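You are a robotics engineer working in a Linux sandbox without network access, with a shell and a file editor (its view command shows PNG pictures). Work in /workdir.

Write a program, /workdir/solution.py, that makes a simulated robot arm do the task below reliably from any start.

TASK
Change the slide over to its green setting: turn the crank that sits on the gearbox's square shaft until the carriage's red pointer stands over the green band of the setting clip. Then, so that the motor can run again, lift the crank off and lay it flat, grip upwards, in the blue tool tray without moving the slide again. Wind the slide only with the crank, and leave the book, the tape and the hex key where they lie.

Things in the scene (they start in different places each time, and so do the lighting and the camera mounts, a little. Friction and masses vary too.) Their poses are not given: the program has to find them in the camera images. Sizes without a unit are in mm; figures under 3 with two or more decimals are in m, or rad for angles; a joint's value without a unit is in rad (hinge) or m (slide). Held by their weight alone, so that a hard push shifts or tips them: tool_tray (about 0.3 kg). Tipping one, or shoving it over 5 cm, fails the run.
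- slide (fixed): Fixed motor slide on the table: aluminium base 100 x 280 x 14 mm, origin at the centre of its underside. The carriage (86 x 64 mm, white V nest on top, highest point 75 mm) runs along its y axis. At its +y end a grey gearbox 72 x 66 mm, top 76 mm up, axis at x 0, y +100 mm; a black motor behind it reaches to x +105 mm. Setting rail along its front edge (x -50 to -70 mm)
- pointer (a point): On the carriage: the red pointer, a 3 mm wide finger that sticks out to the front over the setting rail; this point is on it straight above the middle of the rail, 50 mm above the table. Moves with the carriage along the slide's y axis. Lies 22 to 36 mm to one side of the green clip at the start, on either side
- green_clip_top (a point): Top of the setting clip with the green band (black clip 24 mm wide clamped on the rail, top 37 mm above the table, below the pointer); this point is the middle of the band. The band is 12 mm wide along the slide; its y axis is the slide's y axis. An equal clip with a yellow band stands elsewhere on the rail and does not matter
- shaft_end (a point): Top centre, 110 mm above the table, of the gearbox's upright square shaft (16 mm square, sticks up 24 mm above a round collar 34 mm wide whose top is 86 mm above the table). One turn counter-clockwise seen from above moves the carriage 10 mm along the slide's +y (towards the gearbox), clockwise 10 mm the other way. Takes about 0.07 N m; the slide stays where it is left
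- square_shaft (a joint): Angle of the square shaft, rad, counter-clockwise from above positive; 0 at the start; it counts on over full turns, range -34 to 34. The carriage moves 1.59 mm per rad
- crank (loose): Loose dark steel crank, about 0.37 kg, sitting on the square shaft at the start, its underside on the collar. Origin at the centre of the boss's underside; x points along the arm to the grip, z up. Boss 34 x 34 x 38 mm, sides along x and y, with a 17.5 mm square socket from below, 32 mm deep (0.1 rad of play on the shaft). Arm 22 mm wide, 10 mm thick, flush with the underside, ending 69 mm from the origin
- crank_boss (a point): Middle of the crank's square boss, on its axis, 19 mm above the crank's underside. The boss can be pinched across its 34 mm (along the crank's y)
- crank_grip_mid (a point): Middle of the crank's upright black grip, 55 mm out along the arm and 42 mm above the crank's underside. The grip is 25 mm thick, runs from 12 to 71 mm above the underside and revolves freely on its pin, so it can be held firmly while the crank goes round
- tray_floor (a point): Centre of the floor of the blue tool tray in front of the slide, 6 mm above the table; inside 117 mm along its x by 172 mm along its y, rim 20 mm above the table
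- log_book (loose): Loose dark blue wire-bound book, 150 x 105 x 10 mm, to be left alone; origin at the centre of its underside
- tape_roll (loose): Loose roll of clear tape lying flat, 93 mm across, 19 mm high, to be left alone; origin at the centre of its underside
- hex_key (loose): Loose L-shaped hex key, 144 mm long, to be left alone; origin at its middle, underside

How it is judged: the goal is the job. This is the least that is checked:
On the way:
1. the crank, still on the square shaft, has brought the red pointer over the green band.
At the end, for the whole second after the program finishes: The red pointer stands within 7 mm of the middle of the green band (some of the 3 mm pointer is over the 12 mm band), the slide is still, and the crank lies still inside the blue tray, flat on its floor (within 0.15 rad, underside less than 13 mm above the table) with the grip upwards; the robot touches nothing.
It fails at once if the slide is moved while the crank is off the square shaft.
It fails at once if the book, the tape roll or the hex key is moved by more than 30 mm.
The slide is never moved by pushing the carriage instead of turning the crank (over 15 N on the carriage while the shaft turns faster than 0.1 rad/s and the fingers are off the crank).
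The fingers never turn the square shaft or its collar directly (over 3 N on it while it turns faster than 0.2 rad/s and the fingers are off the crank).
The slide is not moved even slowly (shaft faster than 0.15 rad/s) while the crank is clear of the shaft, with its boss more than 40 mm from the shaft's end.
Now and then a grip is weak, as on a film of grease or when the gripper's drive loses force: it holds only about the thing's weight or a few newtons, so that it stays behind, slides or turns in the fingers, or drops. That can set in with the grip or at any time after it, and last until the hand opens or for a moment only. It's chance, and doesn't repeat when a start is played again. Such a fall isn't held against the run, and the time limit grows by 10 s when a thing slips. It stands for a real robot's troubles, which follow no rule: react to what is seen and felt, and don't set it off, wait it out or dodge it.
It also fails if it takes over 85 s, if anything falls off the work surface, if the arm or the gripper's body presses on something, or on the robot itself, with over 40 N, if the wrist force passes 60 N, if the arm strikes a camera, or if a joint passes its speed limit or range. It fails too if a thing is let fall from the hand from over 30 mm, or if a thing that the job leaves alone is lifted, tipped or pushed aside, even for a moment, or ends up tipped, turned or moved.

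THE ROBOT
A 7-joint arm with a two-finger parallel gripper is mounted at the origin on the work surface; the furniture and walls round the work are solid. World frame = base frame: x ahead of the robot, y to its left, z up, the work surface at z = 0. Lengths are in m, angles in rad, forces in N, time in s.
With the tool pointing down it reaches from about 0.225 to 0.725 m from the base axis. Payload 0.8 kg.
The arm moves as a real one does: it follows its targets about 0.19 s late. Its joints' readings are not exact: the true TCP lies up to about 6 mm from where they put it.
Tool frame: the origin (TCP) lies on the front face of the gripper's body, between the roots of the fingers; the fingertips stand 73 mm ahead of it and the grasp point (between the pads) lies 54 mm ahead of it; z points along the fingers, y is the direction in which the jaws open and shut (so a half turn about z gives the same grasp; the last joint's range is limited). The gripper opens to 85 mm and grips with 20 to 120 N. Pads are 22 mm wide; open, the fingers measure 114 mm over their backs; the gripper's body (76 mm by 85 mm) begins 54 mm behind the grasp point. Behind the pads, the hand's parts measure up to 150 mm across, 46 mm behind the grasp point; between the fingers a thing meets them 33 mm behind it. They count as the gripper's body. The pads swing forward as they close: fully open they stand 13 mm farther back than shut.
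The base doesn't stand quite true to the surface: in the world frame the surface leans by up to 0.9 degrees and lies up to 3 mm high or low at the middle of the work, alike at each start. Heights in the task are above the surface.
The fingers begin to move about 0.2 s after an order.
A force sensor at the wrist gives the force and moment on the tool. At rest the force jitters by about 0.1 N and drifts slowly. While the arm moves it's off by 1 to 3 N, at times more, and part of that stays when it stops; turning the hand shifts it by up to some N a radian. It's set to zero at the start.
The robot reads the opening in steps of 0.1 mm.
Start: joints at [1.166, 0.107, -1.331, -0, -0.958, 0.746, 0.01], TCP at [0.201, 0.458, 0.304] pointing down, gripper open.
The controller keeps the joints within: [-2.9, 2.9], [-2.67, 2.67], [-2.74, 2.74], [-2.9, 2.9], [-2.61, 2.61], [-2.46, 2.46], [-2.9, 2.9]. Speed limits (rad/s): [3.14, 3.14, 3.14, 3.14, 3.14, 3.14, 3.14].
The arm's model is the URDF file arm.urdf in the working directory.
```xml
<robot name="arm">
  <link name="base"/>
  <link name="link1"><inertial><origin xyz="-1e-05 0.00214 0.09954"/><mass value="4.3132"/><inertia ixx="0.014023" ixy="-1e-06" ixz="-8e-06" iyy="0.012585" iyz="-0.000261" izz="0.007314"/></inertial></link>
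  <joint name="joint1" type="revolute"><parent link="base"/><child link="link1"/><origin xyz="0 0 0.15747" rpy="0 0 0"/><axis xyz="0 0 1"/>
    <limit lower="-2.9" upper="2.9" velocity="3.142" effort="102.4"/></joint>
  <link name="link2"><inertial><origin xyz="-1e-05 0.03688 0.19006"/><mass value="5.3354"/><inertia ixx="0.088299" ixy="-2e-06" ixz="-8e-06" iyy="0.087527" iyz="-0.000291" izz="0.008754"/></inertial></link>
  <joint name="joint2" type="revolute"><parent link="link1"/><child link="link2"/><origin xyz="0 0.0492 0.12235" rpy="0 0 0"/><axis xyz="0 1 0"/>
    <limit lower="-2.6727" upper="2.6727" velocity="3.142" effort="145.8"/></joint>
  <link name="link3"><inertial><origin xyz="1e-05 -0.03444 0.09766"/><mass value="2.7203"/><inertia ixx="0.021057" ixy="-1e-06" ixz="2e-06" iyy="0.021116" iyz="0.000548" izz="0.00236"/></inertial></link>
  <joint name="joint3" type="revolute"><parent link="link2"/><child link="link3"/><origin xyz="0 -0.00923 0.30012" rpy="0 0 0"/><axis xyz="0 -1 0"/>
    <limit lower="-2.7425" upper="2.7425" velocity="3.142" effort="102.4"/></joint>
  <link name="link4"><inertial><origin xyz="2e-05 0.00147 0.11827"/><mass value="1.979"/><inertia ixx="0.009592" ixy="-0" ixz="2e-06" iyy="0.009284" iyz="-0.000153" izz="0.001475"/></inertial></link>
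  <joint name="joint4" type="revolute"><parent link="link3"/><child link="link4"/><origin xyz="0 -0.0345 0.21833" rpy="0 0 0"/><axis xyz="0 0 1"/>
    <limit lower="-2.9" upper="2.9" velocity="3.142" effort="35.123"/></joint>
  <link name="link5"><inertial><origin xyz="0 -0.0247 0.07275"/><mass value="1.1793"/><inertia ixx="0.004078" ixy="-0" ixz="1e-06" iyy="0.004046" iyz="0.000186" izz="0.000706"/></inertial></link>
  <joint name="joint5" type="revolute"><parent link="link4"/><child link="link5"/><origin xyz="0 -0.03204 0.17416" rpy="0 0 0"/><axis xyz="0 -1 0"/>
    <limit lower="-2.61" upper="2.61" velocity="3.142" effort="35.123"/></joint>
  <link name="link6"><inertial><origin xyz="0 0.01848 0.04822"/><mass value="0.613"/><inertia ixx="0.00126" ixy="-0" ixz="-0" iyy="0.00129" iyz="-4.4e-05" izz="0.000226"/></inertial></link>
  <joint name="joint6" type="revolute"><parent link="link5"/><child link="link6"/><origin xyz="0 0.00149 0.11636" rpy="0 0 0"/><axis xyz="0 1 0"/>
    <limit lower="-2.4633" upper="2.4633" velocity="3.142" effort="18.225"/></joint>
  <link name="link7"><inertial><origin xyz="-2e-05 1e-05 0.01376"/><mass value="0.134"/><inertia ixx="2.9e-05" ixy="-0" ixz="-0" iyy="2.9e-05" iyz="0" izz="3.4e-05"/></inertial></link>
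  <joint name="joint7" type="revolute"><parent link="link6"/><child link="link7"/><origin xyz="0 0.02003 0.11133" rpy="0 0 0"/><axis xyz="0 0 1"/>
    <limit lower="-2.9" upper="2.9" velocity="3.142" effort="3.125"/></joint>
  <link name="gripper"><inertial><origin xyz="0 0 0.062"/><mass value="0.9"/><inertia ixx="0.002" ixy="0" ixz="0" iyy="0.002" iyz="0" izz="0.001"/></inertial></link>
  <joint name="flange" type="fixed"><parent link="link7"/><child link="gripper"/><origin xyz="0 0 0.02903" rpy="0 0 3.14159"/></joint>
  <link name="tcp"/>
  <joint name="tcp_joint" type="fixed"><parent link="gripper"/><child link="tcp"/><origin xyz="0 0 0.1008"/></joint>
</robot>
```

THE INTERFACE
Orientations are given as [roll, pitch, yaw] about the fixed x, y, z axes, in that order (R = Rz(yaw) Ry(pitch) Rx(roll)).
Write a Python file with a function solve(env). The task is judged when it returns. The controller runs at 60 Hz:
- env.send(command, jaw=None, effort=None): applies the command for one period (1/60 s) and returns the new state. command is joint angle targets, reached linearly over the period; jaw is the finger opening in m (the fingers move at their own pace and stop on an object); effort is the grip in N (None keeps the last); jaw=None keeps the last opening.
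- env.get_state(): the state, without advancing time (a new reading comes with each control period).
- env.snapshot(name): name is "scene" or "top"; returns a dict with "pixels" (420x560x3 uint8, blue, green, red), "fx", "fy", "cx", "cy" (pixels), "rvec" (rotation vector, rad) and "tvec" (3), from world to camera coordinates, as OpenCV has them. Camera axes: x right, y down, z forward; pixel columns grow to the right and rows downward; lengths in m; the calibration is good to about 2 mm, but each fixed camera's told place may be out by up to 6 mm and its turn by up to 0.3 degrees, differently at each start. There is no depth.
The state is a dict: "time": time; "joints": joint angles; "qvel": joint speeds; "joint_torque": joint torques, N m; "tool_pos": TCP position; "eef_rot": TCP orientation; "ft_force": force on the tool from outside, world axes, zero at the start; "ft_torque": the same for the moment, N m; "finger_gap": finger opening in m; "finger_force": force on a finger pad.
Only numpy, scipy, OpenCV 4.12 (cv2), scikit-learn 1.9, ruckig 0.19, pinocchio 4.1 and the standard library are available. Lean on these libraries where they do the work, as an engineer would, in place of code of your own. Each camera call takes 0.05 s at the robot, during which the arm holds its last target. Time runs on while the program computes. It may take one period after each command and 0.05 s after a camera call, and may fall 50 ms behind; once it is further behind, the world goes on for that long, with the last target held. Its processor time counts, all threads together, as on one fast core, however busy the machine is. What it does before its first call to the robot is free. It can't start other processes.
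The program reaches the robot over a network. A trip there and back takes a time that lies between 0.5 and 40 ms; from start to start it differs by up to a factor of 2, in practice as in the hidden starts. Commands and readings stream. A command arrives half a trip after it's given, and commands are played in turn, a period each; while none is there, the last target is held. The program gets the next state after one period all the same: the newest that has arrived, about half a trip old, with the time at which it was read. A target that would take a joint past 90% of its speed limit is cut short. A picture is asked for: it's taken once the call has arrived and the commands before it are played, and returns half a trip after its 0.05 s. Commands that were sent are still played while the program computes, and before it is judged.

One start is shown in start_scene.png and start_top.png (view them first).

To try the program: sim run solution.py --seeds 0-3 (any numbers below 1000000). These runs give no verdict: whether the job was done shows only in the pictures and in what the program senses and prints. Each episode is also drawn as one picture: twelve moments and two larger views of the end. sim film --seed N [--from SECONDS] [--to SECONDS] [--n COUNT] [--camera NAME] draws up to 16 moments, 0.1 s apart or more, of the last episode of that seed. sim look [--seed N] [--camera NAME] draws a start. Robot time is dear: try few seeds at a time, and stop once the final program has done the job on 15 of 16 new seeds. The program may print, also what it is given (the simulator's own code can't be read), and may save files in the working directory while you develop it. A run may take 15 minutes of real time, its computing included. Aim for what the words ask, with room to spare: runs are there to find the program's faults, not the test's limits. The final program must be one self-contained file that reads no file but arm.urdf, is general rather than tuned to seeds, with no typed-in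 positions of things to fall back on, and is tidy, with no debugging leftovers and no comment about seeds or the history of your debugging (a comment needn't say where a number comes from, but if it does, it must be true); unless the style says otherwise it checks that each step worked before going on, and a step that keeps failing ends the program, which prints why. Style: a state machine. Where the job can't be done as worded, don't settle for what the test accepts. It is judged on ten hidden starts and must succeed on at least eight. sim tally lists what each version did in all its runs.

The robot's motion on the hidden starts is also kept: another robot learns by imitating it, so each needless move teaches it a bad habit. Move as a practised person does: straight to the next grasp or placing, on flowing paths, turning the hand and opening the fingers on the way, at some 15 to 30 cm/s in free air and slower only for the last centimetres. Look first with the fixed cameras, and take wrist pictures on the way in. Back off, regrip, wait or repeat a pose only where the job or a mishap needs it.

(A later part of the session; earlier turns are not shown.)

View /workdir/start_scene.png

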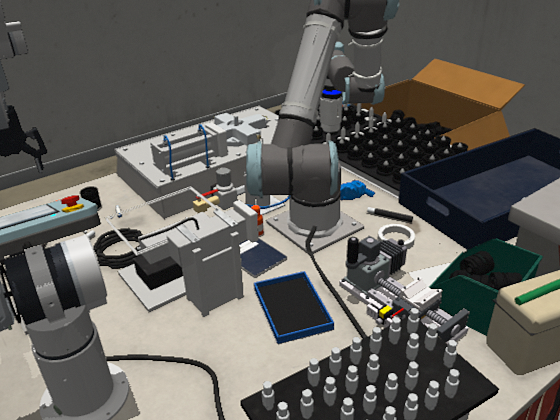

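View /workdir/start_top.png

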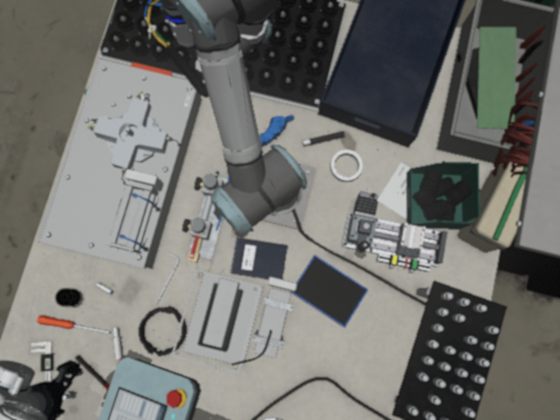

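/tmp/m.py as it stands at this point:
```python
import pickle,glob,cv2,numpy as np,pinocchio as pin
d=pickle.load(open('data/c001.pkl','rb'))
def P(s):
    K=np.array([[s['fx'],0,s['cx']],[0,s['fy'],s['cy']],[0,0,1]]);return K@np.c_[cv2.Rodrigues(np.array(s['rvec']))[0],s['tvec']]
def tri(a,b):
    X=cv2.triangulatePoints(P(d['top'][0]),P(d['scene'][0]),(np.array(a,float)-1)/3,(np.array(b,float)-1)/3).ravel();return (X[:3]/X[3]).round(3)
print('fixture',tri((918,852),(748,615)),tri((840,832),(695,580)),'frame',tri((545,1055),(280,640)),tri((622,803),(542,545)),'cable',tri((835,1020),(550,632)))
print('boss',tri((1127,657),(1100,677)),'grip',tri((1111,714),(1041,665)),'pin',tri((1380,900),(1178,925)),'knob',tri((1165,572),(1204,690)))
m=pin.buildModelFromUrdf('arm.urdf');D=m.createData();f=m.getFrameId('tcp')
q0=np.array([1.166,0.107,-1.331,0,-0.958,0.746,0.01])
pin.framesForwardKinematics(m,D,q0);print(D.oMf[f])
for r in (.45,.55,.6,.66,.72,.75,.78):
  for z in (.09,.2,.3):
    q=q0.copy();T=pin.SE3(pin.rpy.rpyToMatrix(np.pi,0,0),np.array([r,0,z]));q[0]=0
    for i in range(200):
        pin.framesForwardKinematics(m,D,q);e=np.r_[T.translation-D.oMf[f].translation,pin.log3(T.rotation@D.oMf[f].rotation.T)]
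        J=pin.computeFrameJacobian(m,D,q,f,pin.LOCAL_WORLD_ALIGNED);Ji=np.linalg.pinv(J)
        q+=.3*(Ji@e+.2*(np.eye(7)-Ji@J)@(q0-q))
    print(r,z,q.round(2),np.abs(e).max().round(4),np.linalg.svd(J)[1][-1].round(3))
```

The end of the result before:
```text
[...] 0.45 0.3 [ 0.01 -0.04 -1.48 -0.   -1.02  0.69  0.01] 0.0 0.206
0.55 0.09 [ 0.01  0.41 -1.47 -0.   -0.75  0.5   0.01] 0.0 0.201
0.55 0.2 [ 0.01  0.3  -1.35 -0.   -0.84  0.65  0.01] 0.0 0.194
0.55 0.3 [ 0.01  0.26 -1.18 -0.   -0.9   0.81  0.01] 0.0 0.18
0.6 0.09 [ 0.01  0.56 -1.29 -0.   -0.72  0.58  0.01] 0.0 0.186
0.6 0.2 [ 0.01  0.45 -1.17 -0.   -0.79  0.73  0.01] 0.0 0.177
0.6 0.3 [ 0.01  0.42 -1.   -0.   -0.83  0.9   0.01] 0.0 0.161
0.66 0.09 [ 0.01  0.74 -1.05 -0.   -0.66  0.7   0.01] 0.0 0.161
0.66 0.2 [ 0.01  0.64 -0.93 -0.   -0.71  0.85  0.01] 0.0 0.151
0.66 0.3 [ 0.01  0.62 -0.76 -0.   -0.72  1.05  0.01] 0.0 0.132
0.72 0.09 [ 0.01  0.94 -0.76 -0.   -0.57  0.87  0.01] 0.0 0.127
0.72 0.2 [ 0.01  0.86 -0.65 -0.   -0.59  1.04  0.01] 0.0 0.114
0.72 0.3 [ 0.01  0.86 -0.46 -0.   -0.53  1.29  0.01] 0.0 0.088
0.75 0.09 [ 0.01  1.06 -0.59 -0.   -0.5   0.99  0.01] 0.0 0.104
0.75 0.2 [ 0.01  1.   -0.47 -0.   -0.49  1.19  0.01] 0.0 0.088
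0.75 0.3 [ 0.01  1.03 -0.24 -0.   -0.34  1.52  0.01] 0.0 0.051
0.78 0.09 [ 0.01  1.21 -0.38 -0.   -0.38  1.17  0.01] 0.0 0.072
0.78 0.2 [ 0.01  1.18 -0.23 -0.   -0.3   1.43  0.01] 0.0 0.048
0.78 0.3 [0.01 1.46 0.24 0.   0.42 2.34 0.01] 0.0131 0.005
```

```bash
cd /workdir; cat > /tmp/m.py <<'E'
import pickle,glob,cv2,numpy as np
D=[pickle.load(open(f,'rb')) for f in sorted(glob.glob('data/c*.pkl'))]
def P(s):
    K=np.array([[s['fx'],0,s['cx']],[0,s['fy'],s['cy']],[0,0,1]]);return K@np.c_[cv2.Rodrigues(np.array(s['rvec']))[0],s['tvec']]
def rect(s,z,x0,y0,n,res):
    H=P(s)@np.array([[res,0,x0],[0,res,y0],[0,0,z],[0,0,1]])
    return cv2.warpPerspective(s['pixels'],H,(n,n),flags=cv2.INTER_CUBIC|cv2.WARP_INVERSE_MAP)
rows=[]
for c in ('top','scene'):
  for z in (.124,.157):
    rows.append(np.hstack([rect(D[i][c][0],z,.51,-.33,320,.0005) for i in (0,1,5,6,9,11)]))
cv2.imwrite('/tmp/r.png',np.vstack(rows))
E
python /tmp/m.py
```

View /tmp/r.png

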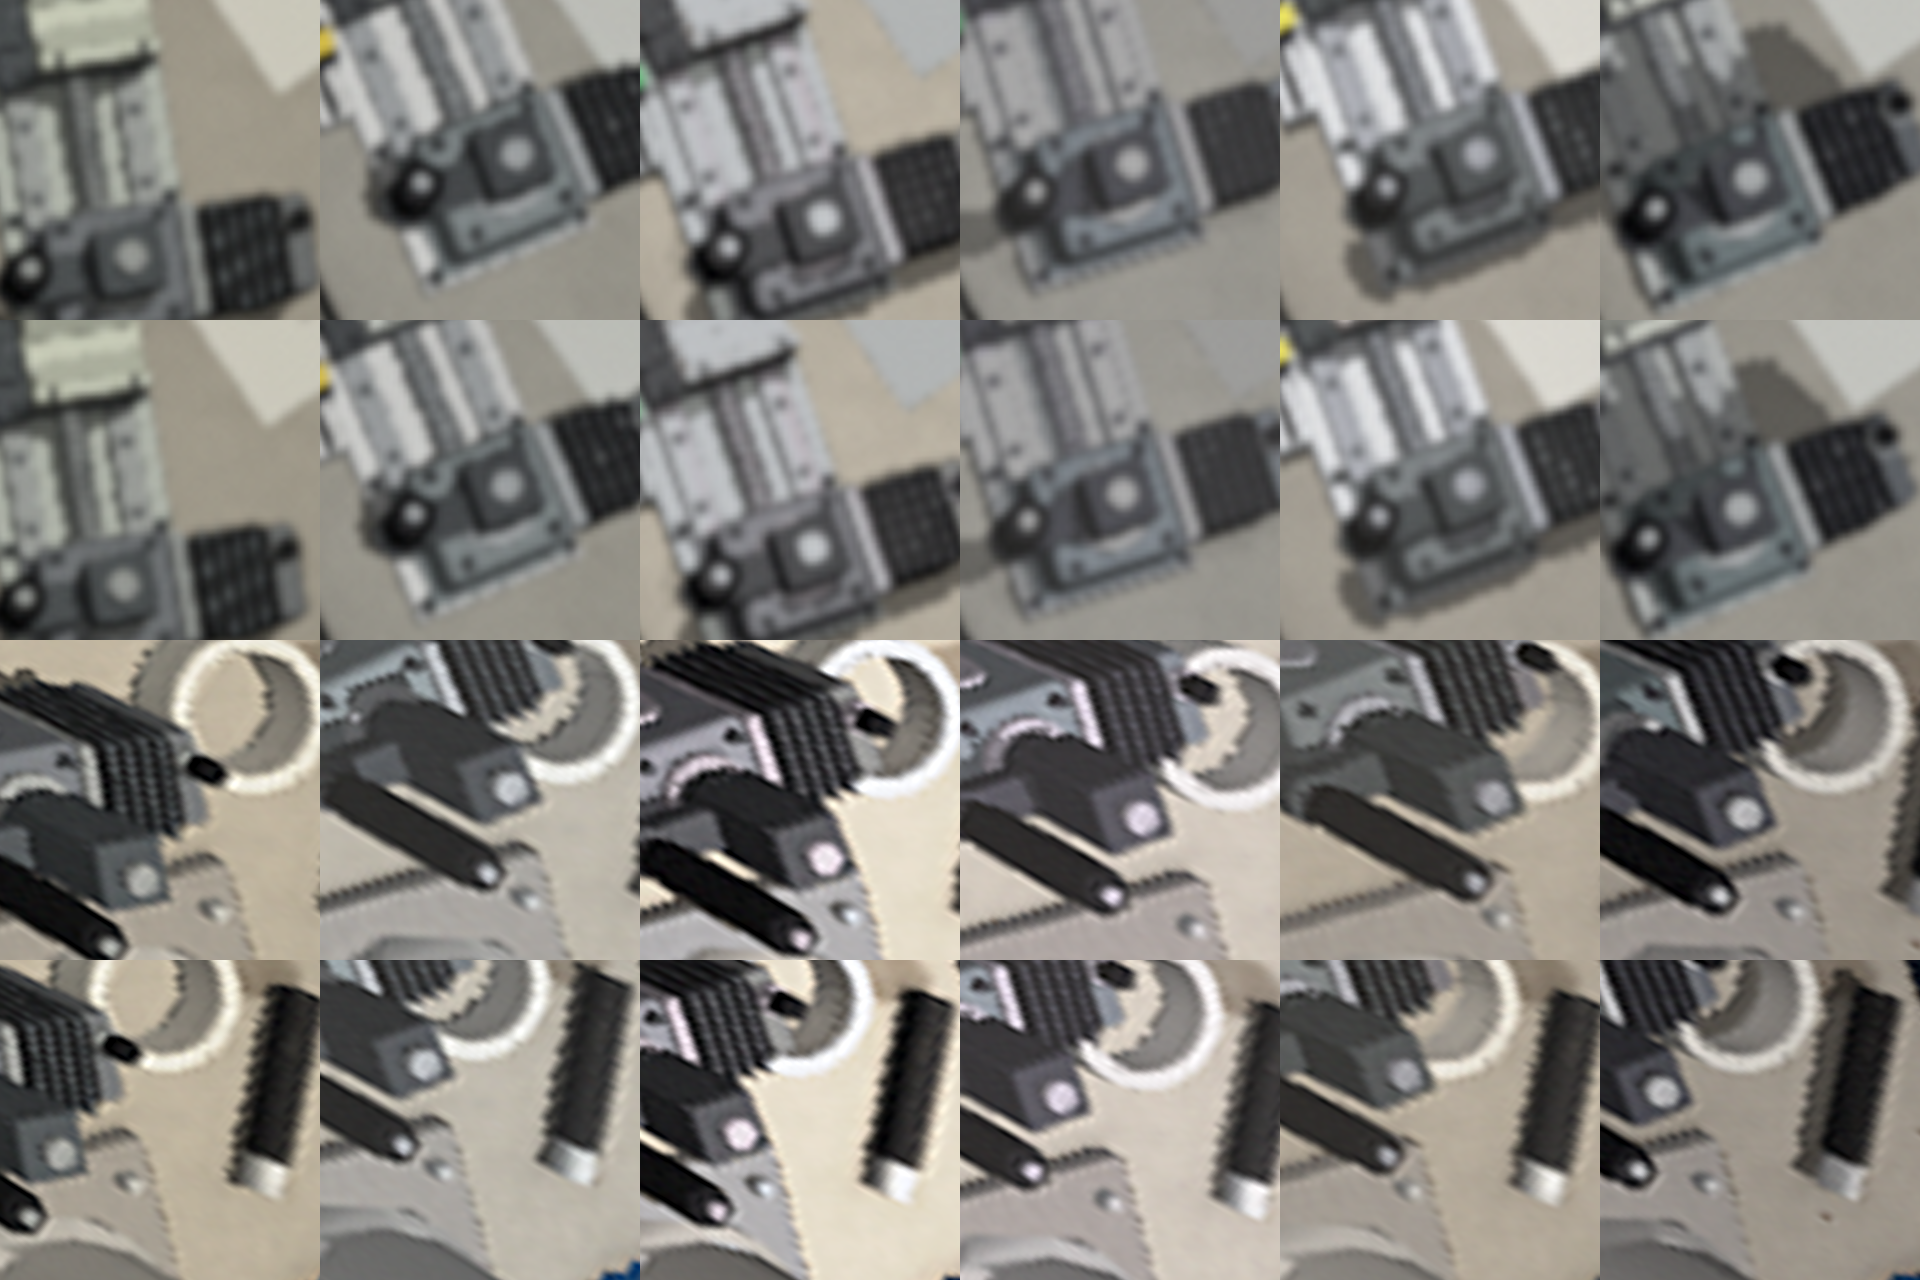

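```bash
cd /workdir; cat > vis.py <<'E'
import cv2
import numpy as np

# ---------------------------------------------------------------- the job's dimensions (m)
SEAT_Z = 0.086            # crank's underside while it sits on the collar
BOSS_SIZE, BOSS_H = 0.034, 0.038
GRIP_D, GRIP_H = 0.025, 0.071
THROW = 0.055             # shaft axis to grip axis
LEAD = 0.010 / (2 * np.pi)  # carriage travel per rad
BAND_Z, POINTER_Z = 0.037, 0.050
RAIL_X = 0.060            # the rail's middle lies this far in front of the shaft
TRAY_INSIDE = np.array([0.117, 0.172])
TRAY_FLOOR_Z, TRAY_RIM_Z = 0.006, 0.020
REACH = (0.2, 0.78)


def unit(angle):
    return np.array([np.cos(angle), np.sin(angle)])


def heading(v):
    return float(np.arctan2(v[1], v[0]))


def wrap(angle, period=2 * np.pi):
    return (angle + period / 2) % period - period / 2


# ---------------------------------------------------------------- vision
class View:
    """One calibrated picture."""

    def __init__(self, shot):
        self.bgr = shot["pixels"].astype(np.float32)
        self.grey = self.bgr.mean(axis=2)
        K = np.array([[shot["fx"], 0, shot["cx"]], [0, shot["fy"], shot["cy"]], [0, 0, 1]])
        R = cv2.Rodrigues(np.asarray(shot["rvec"], float))[0]
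        t = np.asarray(shot["tvec"], float).ravel()
        self.P = K @ np.c_[R, t]
        self.eye = -R.T @ t

    def to_plane(self, pixels, z):
        """World xy of pixels, taken to lie at height z."""
        H = self.P @ np.array([[1, 0, 0], [0, 1, 0], [0, 0, z], [0, 0, 1]])
        pts = np.asarray(pixels, float)
        return cv2.perspectiveTransform(pts.reshape(-1, 1, 2), np.linalg.inv(H)).reshape(pts.shape)

    def plan(self, image, centre, half, z, res):
        """The image resampled as a plan view of the square centre +- half at height z."""
        n = int(round(2 * half / res)) + 1
        H = self.P @ np.array([[res, 0, centre[0] - half], [0, res, centre[1] - half], [0, 0, z], [0, 0, 1]])
        return cv2.warpPerspective(image, H, (n, n), flags=cv2.INTER_LINEAR | cv2.WARP_INVERSE_MAP,
                                   borderMode=cv2.BORDER_REPLICATE)

    def tint(self, colour):
        """How strongly each pixel shows a colour, in grey levels."""
        b, g, r = cv2.split(self.bgr)
        if colour == "green":
            return g - np.maximum(r, b)
        if colour == "yellow":
            return np.minimum(r, g) - b - np.abs(r - g) / 2
        if colour == "red":
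            return r - np.maximum(g, b)
        return b - np.maximum(r, g)


def colour_patches(view, colour, z):
    """Centres (xy) and strengths of the band-sized patches of a colour within reach."""
    tint = view.tint(colour)
    tint = cv2.morphologyEx(tint, cv2.MORPH_TOPHAT, np.ones((13, 13), np.uint8))
    count, labels, stats, _ = cv2.connectedComponentsWithStats((tint > 18).astype(np.uint8))
    found = []
    for i in range(1, count):
        x, y, w, h, area = stats[i]
        if area < 12 or max(w, h) > 20:
            continue
        patch = np.where(labels[y:y + h, x:x + w] == i, tint[y:y + h, x:x + w], 0)
        m = cv2.moments(np.maximum(patch - 0.4 * patch.max(), 0))
        xy = view.to_plane([x + m["m10"] / m["m00"], y + m["m01"] / m["m00"]], z)
        if REACH[0] < np.linalg.norm(xy) < REACH[1]:
            found.append((xy, float(patch.max())))
    return found


def find_pointer(view, near, axis, span=0.045):
    """(distance of the red pointer from a point on the rail along the slide's axis, strength), or None."""
    half, res = 0.06, 0.0005
    red = view.plan(view.tint("red"), near, half, POINTER_Z, res)
    gx, gy = np.meshgrid(*[np.linspace(-half, half, red.shape[0])] * 2)
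    along, across = gx * axis[0] + gy * axis[1], gx * axis[1] - gy * axis[0]
    strip = (np.abs(along) < span) & (np.abs(across) < 0.022)
    red = np.where(strip, red - np.median(red[strip]), 0)
    peak = np.unravel_index(cv2.GaussianBlur(red, (0, 0), 3).argmax(), red.shape)
    if red[peak] < 15:
        return None
    weight = np.maximum(red - 0.5 * red[peak], 0) * (np.abs(along - along[peak]) < 0.006)
    return float((weight * along).sum() / weight.sum()), float(red[peak])


def find_caps(view, centre, half, z, radius, ring):
    """Bright discs on a dark ground at height z: [(xy, contrast)], the clearest first."""
    res = 0.001
    img = view.plan(view.grey, centre, half, z, res)
    core = cv2.GaussianBlur(img, (0, 0), 0.4 * radius / res)
    r = int(round(ring / res))
    padded = cv2.copyMakeBorder(img, r, r, r, r, cv2.BORDER_REPLICATE)
    n = len(img)
    offsets = [np.round(r + ring / res * unit(a)).astype(int) for a in np.arange(12) * np.pi / 6]
    around = np.stack([padded[j:j + n, i:i + n] for i, j in offsets])
    ground = around.mean(axis=0) + around.std(axis=0)
    score = (core - ground) / (core + 20)
    peaks = (score > 0.08) & (score == cv2.dilate(score, np.ones((9, 9), np.uint8)))
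    caps = []
    k = int(round(radius / res)) + 2
    disc = np.hypot(*np.mgrid[-k:k + 1, -k:k + 1]) <= k
    for j, i in sorted(zip(*np.nonzero(peaks)), key=lambda p: -score[p])[:25]:
        spot = np.array([i, j], float)
        for _ in range(3):
            patch = cv2.getRectSubPix(img, (2 * k + 1, 2 * k + 1), tuple(spot))
            m = cv2.moments(np.maximum(patch - (core[j, i] + ground[j, i]) / 2, 0) * disc)
            if m["m00"] > 0:
                spot += np.array([m["m10"], m["m01"]]) / m["m00"] - k
        caps.append((np.asarray(centre) - half + spot * res, float(score[j, i])))
    return caps


def crank_candidates(view, centre, half, base_z):
    """Pairs of a boss cap and a grip cap one throw apart: [(boss xy, grip xy, score)], the best first."""
    bosses = find_caps(view, centre, half, base_z + BOSS_H, 0.008, 0.0135)
    grips = find_caps(view, centre, half + THROW, base_z + GRIP_H, 0.005, 0.009)
    pairs = [(b, g, sb + sg - 30 * abs(np.linalg.norm(g - b) - THROW))
             for b, sb in bosses for g, sg in grips if abs(np.linalg.norm(g - b) - THROW) < 0.005]
    return sorted(pairs, key=lambda p: -p[2])


def triangulate(sightings, z):
    """Best point for sightings [(view, xy at height z)] of something that should lie near height z."""
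    ray_sd, height_sd = 0.004, 0.003
    A, b = [np.array([[0, 0, 1 / height_sd]])], [np.array([z / height_sd])]
    for view, xy in sightings:
        ray = np.r_[xy, z] - view.eye
        across = (np.eye(3) - np.outer(ray, ray) / (ray @ ray)) / ray_sd
        A.append(across)
        b.append(across @ view.eye)
    return np.linalg.lstsq(np.vstack(A), np.concatenate(b), rcond=None)[0]


def find_tray(view):
    """(centre xy, heading of the long side) of the blue rim, or None."""
    blue = view.tint("blue")
    mask = cv2.morphologyEx((blue > 18).astype(np.uint8), cv2.MORPH_CLOSE, np.ones((3, 3), np.uint8))
    return mask
E
cat > /tmp/t.py <<'E'
import sys;sys.path.insert(0,'/workdir')
from vis import *
import pickle,glob,time
np.set_printoptions(precision=4,suppress=True,linewidth=200)
D=[pickle.load(open(f,'rb')) for f in sorted(glob.glob('data/c*.pkl'))]
M=[]
for d in D:
    t,s=View(d['top'][0]),View(d['scene'][0])
    G,Y=colour_patches(t,'green',BAND_Z),colour_patches(t,'yellow',BAND_Z)
    print('G',G,'Y',Y)
    t0=time.process_time()
    a=crank_candidates(t,(.6,-.26),.08,SEAT_Z);t1=time.process_time();b=crank_candidates(s,(.6,-.26),.08,SEAT_Z)
    print('  ',[round(x[2],2) for x in a[:3]],[round(x[2],2) for x in b[:3]],a[0][0],(b[0][0]-a[0][0])*1e3,np.array([heading(a[0][0]-a[0][1]),heading(b[0][0]-b[0][1]),np.linalg.norm(a[0][0]-a[0][1]),np.linalg.norm(b[0][0]-b[0][1])]),triangulate([(t,a[0][0]),(s,b[0][0])],.124),round(t1-t0,3))
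    g=max(G,key=lambda p:p[1])[0];y=max(Y,key=lambda p:p[1])[0];ax=(y-g)/np.linalg.norm(y-g);ax*=np.sign(ax@(a[0][0]-g))
    print('   yaw',round(heading(ax)-np.pi/2,3),'gy',round(np.linalg.norm(y-g),4),'shaft',np.array([(a[0][0]-g)@ax,(a[0][0]-g)@[ax[1],-ax[0]]]),find_pointer(t,g,ax),find_pointer(s,g,ax))
    M.append(np.hstack([np.clip(t.tint('blue')[230:350,270:400]*4,0,255),np.clip(s.tint('blue')[240:360,230:360]*4,0,255)]))
cv2.imwrite('/tmp/r.png',cv2.resize(np.vstack([np.hstack(M[i:i+3]) for i in (0,3,6,9)]),None,fx=2,fy=2))
E
python /tmp/t.py
```

View /tmp/r.png

```text
G [(array([ 0.4859, -0.3632]), 66.0), (array([ 0.4836, -0.124 ]), 31.0), (array([ 0.4055, -0.0723]), 33.0), (array([ 0.404 , -0.2483]), 29.0), (array([ 0.3253, -0.1967]), 32.0)] Y [(array([0.6063, 0.1305]), 31.0), (array([0.5691, 0.0681]), 27.5), (array([0.5306, 0.0582]), 23.5), (array([ 0.4972, -0.3013]), 117.0), (array([ 0.4904, -0.3441]), 35.0), (array([ 0.4835, -0.1241]), 61.5), (array([0.4806, 0.0674]), 21.5), (array([ 0.4056, -0.0723]), 64.5), (array([ 0.4035, -0.2483]), 58.5), (array([ 0.3253, -0.1964]), 63.5), (array([0.1567, 0.444 ]), 32.5), (array([0.132 , 0.3406]), 25.5), (array([0.1067, 0.3386]), 20.0), (array([0.0999, 0.3181]), 20.0)]
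   [np.float64(0.8), np.float64(0.37), np.float64(0.32)] [np.float64(0.49), np.float64(0.28), np.float64(0.28)] [ 0.5759 -0.2024] [ 5.5803 -7.5124] [-0.1955 -0.1623  0.0547  0.0566] [ 0.5785 -0.2063  0.1238] 0.013
   yaw -0.179 gy 0.0629 shaft [0.1742 0.0598] (0.034704952172114376, 61.3720703125) (0.02654986518232083, 209.041015625)
G [(array([ 0.5068, -0.3483]), 25.0), (array([ 0.4969, -0.1383]), 35.0), (array([ 0.4875, -0.3782]), 64.0), (array([ 0.4273, -0.0792]), 32.0), (array([ 0.4014, -0.2512]), 40.0), (array([ 0.33  , -0.1897]), 38.0)] Y [(array([0.7268, 0.1892]), 34.0), (array([0.7105, 0.1219]), 30.0), (array([0.6386, 0.1401]), 27.0), (array([0.6154, 0.1232]), 37.5), (array([0.577 , 0.0593]), 26.5), (array([ 0.5103, -0.3256]), 107.0), (array([ 0.4966, -0.1382]), 63.0), (array([ 0.4924, -0.3676]), 29.5), (array([ 0.4271, -0.0787]), 59.5), (array([ 0.4016, -0.2512]), 72.5), (array([ 0.33  , -0.1899]), 72.5), (array([0.1704, 0.4364]), 37.0), (array([0.1703, 0.4   ]), 27.5), (array([0.1426, 0.3344]), 28.5), (array([0.085 , 0.2623]), 152.5)]
   [np.float64(0.94), np.float64(0.58), np.float64(0.47)] [np.float64(0.54), np.float64(0.54), np.float64(0.48)] [ 0.6081 -0.2533] [  7.9101 -34.3757] [-0.37   -0.1782  0.0549  0.0549] [ 0.6153 -0.2698  0.1212] 0.011
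   yaw 0.561 gy 0.7564 shaft [0.0416 0.1687] (0.013402130765820305, 61.2333984375) (0.020053910791228816, 179.8203125)
G [(array([ 0.4989, -0.3474]), 31.0), (array([ 0.4993, -0.1316]), 28.0), (array([ 0.4796, -0.3809]), 65.0), (array([ 0.4271, -0.0761]), 25.0), (array([ 0.4109, -0.2499]), 35.0), (array([ 0.3367, -0.192 ]), 31.0)] Y [(array([0.7133, 0.1267]), 29.5), (array([0.6397, 0.1414]), 34.0), (array([0.6149, 0.1247]), 35.0), (array([0.5775, 0.0651]), 25.0), (array([0.5379, 0.0594]), 20.0), (array([0.51 , 0.059]), 19.5), (array([ 0.5018, -0.3262]), 105.5), (array([ 0.4992, -0.1317]), 47.0), (array([ 0.4852, -0.3679]), 26.5), (array([ 0.4269, -0.0761]), 43.5), (array([ 0.411, -0.25 ]), 64.5), (array([ 0.3366, -0.1922]), 55.5), (array([0.1685, 0.4393]), 41.5), (array([0.1724, 0.4023]), 30.5)]
   [np.float64(1.0), np.float64(0.56), np.float64(0.35)] [np.float64(0.69), np.float64(0.61), np.float64(0.53)] [ 0.5991 -0.2498] [-9.3596  3.1877] [-0.3406 -0.2998  0.0551  0.0561] [ 0.5961 -0.2473  0.1233] 0.01
   yaw -0.386 gy 0.059 shaft [0.1664 0.0614] (0.025934661626829347, 57.125) (0.02536977362600583, 169.83203125)
G [(array([ 0.4964, -0.1355]), 41.0), (array([ 0.4918, -0.3667]), 29.0), (array([ 0.4751, -0.4087]), 72.0), (array([ 0.4264, -0.0754]), 39.0), (array([ 0.4   , -0.2474]), 37.0), (array([ 0.3292, -0.1871]), 38.0)] Y [(array([0.6334, 0.1351]), 29.5), (array([0.6097, 0.1185]), 36.0), (array([0.5733, 0.0576]), 25.5), (array([ 0.4965, -0.1356]), 67.0), (array([ 0.4905, -0.3481]), 100.5), (array([ 0.48 , -0.392]), 33.5), (array([ 0.4527, -0.0641]), 24.0), (array([ 0.4267, -0.0756]), 69.5), (array([ 0.3999, -0.2472]), 61.5), (array([ 0.3291, -0.1871]), 64.0), (array([0.163 , 0.4306]), 35.5), (array([0.1651, 0.3946]), 26.0)]
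   [np.float64(0.89), np.float64(0.57), np.float64(0.41)] [np.float64(0.76), np.float64(0.62), np.float64(0.46)] [ 0.5785 -0.256 ] [-1.5533  6.14  ] [-0.2821 -0.234   0.0547  0.0569] [ 0.5772 -0.2531  0.1245] 0.009
   yaw -0.248 gy 0.0626 shaft [0.1735 0.0627] (0.03414697492677956, 73.609375) (0.03925383478243043, 190.7890625)
G [(array([ 0.4844, -0.3684]), 79.0), (array([ 0.4925, -0.1297]), 37.0), (array([ 0.4147, -0.0767]), 39.0), (array([ 0.4108, -0.2532]), 36.0), (array([ 0.3332, -0.2003]), 39.0), (array([0.104 , 0.2635]), 92.0)] Y [(array([0.6989, 0.1255]), 34.0), (array([0.6288, 0.1401]), 38.0), (array([0.6051, 0.1238]), 45.5), (array([ 0.5722, -0.4531]), 22.5), (array([0.5673, 0.0633]), 33.5), (array([ 0.5051, -0.3173]), 125.5), (array([ 0.4907, -0.3546]), 30.0), (array([ 0.492 , -0.1302]), 72.5), (array([ 0.415 , -0.0775]), 73.0), (array([ 0.4105, -0.2533]), 69.5), (array([ 0.3925, -0.0687]), 23.0), (array([ 0.333 , -0.2005]), 79.0), (array([0.1642, 0.4372]), 39.5), (array([0.1621, 0.4012]), 30.0), (array([0.1338, 0.3345]), 31.5)]
   [np.float64(0.92), np.float64(0.5), np.float64(0.24)] [np.float64(0.6), np.float64(0.47), np.float64(0.47)] [ 0.6043 -0.2373] [ 2.717  -0.6534] [-0.3526 -0.3068  0.0548  0.0566] [ 0.6051 -0.2379  0.1242] 0.008
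   yaw -2.537 gy 0.7058 shaft [ 0.6964 -0.1271] (0.010569455730313962, 122.34375) None
G [(array([ 0.5063, -0.3062]), 79.0), (array([ 0.4885, -0.1221]), 39.0), (array([ 0.4037, -0.2429]), 37.0), (array([ 0.3282, -0.1887]), 36.0)] Y [(array([0.7055, 0.1194]), 26.5), (array([0.6178, 0.124 ]), 46.0), (array([0.5728, 0.0613]), 29.0), (array([ 0.4903, -0.3525]), 111.0), (array([ 0.4971, -0.3202]), 25.0), (array([ 0.4885, -0.122 ]), 77.0), (array([ 0.4112, -0.0634]), 34.5), (array([ 0.4037, -0.2425]), 68.0), (array([ 0.3852, -0.0662]), 23.0), (array([ 0.3283, -0.1886]), 68.0), (array([0.1646, 0.4358]), 42.0), (array([0.1704, 0.3983]), 31.0)]
   [np.float64(0.99), np.float64(0.27), np.float64(0.25)] [np.float64(0.55), np.float64(0.55), np.float64(0.49)] [ 0.6016 -0.221 ] [1.3709 0.3702] [-0.3456 -0.2991  0.0547  0.0562] [ 0.6019 -0.221   0.1242] 0.007
   yaw -0.334 gy 0.049 shaft [0.1118 0.0621] (-0.02832536399889865, 57.7197265625) (-0.02797106311947637, 238.833984375)
G [(array([ 0.5046, -0.3339]), 63.0), (array([ 0.4869, -0.1192]), 24.0), (array([ 0.4033, -0.2433]), 24.0), (array([ 0.324 , -0.1912]), 26.0)] Y [(array([0.6097, 0.1217]), 33.0), (array([0.5744, 0.0566]), 20.5), (array([ 0.4992, -0.3514]), 21.5), (array([ 0.4857, -0.1197]), 39.0), (array([ 0.485 , -0.3958]), 94.0), (array([ 0.4028, -0.2434]), 40.0), (array([ 0.3244, -0.1907]), 43.0), (array([0.1655, 0.4344]), 30.5), (array([0.1657, 0.3968]), 26.5), (array([0.1391, 0.3311]), 26.0), (array([0.1236, 0.2827]), 25.5)]
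   [np.float64(0.83), np.float64(0.58), np.float64(0.45)] [np.float64(0.73), np.float64(0.55), np.float64(0.48)] [ 0.596  -0.2484] [4.7125 7.2737] [-0.339  -0.3     0.0552  0.0569] [ 0.5962 -0.2457  0.1253] 0.007
   yaw -0.307 gy 0.0649 shaft [0.1092 0.0613] (-0.031087325235743667, 43.205078125) (-0.023830137312609006, 199.255859375)
G [(array([ 0.5001, -0.1285]), 35.0), (array([ 0.4881, -0.3544]), 70.0), (array([ 0.4284, -0.0704]), 36.0), (array([ 0.4094, -0.2449]), 34.0), (array([ 0.3365, -0.186 ]), 33.0)] Y [(array([0.6374, 0.139 ]), 31.0), (array([0.6142, 0.1237]), 36.5), (array([0.5745, 0.0618]), 27.5), (array([ 0.5096, -0.2948]), 110.0), (array([ 0.5   , -0.1284]), 67.0), (array([ 0.4941, -0.3397]), 25.0), (array([ 0.4527, -0.057 ]), 22.5), (array([ 0.4285, -0.0707]), 62.5), (array([ 0.4094, -0.2447]), 63.0), (array([ 0.3364, -0.186 ]), 62.0), (array([0.1379, 0.3308]), 26.5)]
   [np.float64(0.88), np.float64(0.35), np.float64(0.17)] [np.float64(0.5), np.float64(0.48), np.float64(0.43)] [ 0.602  -0.2167] [-7.2762 -2.4739] [-0.3046 -0.2728  0.0548  0.0568] [ 0.6005 -0.2169  0.1229] 0.009
   yaw -0.346 gy 0.0634 shaft [0.1681 0.0604] (0.02892064277183661, 51.1533203125) (0.02385344792780809, 216.783203125)
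G [(array([ 0.4948, -0.3074]), 87.0), (array([ 0.4891, -0.1207]), 29.0), (array([ 0.4124, -0.2485]), 30.0), (array([ 0.3319, -0.1981]), 28.0)] Y [(array([0.7466, 0.1257]), 26.0), (array([0.7099, 0.1163]), 30.5), (array([0.6216, 0.1233]), 50.0), (array([ 0.5863, -0.4049]), 21.5), (array([0.5731, 0.0593]), 30.0), (array([ 0.4834, -0.3628]), 124.5), (array([ 0.4893, -0.1208]), 63.0), (array([ 0.4876, -0.3225]), 29.0), (array([ 0.4119, -0.2481]), 60.0), (array([ 0.3831, -0.0703]), 29.5), (array([0.3432, 0.2208]), 22.5), (array([ 0.3323, -0.1979]), 59.5), (array([0.2682, 0.2401]), 22.0), (array([0.1666, 0.4338]), 38.0), (array([0.1682, 0.3961]), 32.5), (array([0.0838, 0.2592]), 103.0)]
   [np.float64(1.0), np.float64(0.57), np.float64(0.5)] [np.float64(0.65), np.float64(0.39), np.float64(0.38)] [ 0.5787 -0.2106] [7.9494 2.8367] [-0.2235 -0.1838  0.0553  0.0569] [ 0.5803 -0.2103  0.1252] 0.008
   yaw -0.203 gy 0.0566 shaft [0.1117 0.0627] (-0.027777307465563544, 67.23046875) (-0.024892001774918498, 193.671875)
G [(array([ 0.4937, -0.3806]), 65.0), (array([ 0.4971, -0.1382]), 34.0), (array([ 0.4243, -0.0791]), 34.0), (array([ 0.4052, -0.2545]), 31.0), (array([ 0.3322, -0.1951]), 31.0)] Y [(array([0.6122, 0.1254]), 34.0), (array([0.5748, 0.0596]), 20.0), (array([ 0.5109, -0.3377]), 133.0), (array([ 0.4971, -0.1381]), 62.5), (array([ 0.4242, -0.079 ]), 58.0), (array([ 0.4052, -0.254 ]), 59.0), (array([ 0.4005, -0.0716]), 23.5), (array([ 0.3323, -0.1949]), 55.0), (array([0.1638, 0.4387]), 35.5), (array([0.1676, 0.402 ]), 27.0), (array([0.1541, 0.2789]), 26.5), (array([0.1406, 0.3363]), 28.0)]
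   [np.float64(0.77), np.float64(0.42), np.float64(0.39)] [np.float64(0.45), np.float64(0.34), np.float64(0.33)] [ 0.6091 -0.2533] [7.6785 1.7288] [-0.4042 -0.366   0.0541  0.056 ] [ 0.6107 -0.2535  0.1251] 0.011
   yaw -0.381 gy 0.0462 shaft [0.161  0.0597] (0.020816871144929337, 61.7822265625) (0.023063544672839734, 183.5234375)
G [(array([ 0.5174, -0.3339]), 77.0), (array([ 0.5016, -0.1335]), 32.0), (array([ 0.4292, -0.0765]), 34.0), (array([ 0.4123, -0.25  ]), 35.0), (array([ 0.338 , -0.1924]), 39.0)] Y [(array([0.7168, 0.126 ]), 30.5), (array([0.6455, 0.1409]), 32.5), (array([0.6191, 0.1241]), 38.0), (array([0.5815, 0.0642]), 29.0), (array([ 0.515 , -0.3548]), 29.5), (array([ 0.5041, -0.3966]), 114.5), (array([ 0.502 , -0.1335]), 61.0), (array([ 0.4292, -0.0765]), 64.5), (array([ 0.4123, -0.2501]), 64.5), (array([ 0.3382, -0.1924]), 74.0), (array([0.1734, 0.4404]), 40.5), (array([0.177 , 0.4019]), 28.0), (array([0.1512, 0.3359]), 29.5)]
   [np.float64(0.97), np.float64(0.61), np.float64(0.52)] [np.float64(0.63), np.float64(0.53), np.float64(0.47)] [ 0.5996 -0.2445] [-5.1399  2.409 ] [-0.2268 -0.1881  0.0549  0.057 ] [ 0.598  -0.2428  0.1237] 0.01
   yaw -0.209 gy 0.0641 shaft [0.1045 0.0619] (-0.034965021464333404, 56.36328125) (-0.03555987297203514, 215.6435546875)
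G [(array([ 0.4872, -0.3139]), 65.0), (array([ 0.4801, -0.1135]), 34.0), (array([ 0.4665, -0.3563]), 26.0), (array([ 0.4058, -0.2413]), 32.0), (array([ 0.3248, -0.1931]), 39.0)] Y [(array([0.7005, 0.1236]), 31.5), (array([0.6288, 0.137 ]), 35.5), (array([0.6031, 0.1216]), 33.0), (array([ 0.4799, -0.1138]), 59.0), (array([ 0.4819, -0.3353]), 27.0), (array([ 0.4636, -0.3712]), 115.5), (array([ 0.4059, -0.2414]), 60.5), (array([ 0.3246, -0.1932]), 72.0), (array([0.159 , 0.4342]), 42.0), (array([0.1592, 0.3977]), 32.0), (array([0.1322, 0.3325]), 31.0)]
   [np.float64(1.0), np.float64(0.59), np.float64(0.46)] [np.float64(0.81), np.float64(0.57), np.float64(0.52)] [ 0.5852 -0.2413] [-2.8895 -2.0949] [-0.3777 -0.3381  0.0548  0.056 ] [ 0.5847 -0.2419  0.1234] 0.009
   yaw -0.39 gy 0.0619 shaft [0.1045 0.063 ] (-0.03524779070597618, 53.25) (-0.037810554429010726, 153.7998046875)
[ WARN:0@0.584] global loadsave.cpp:1063 imwrite_ Unsupported depth image for selected encoder is fallbacked to CV_8U.
```

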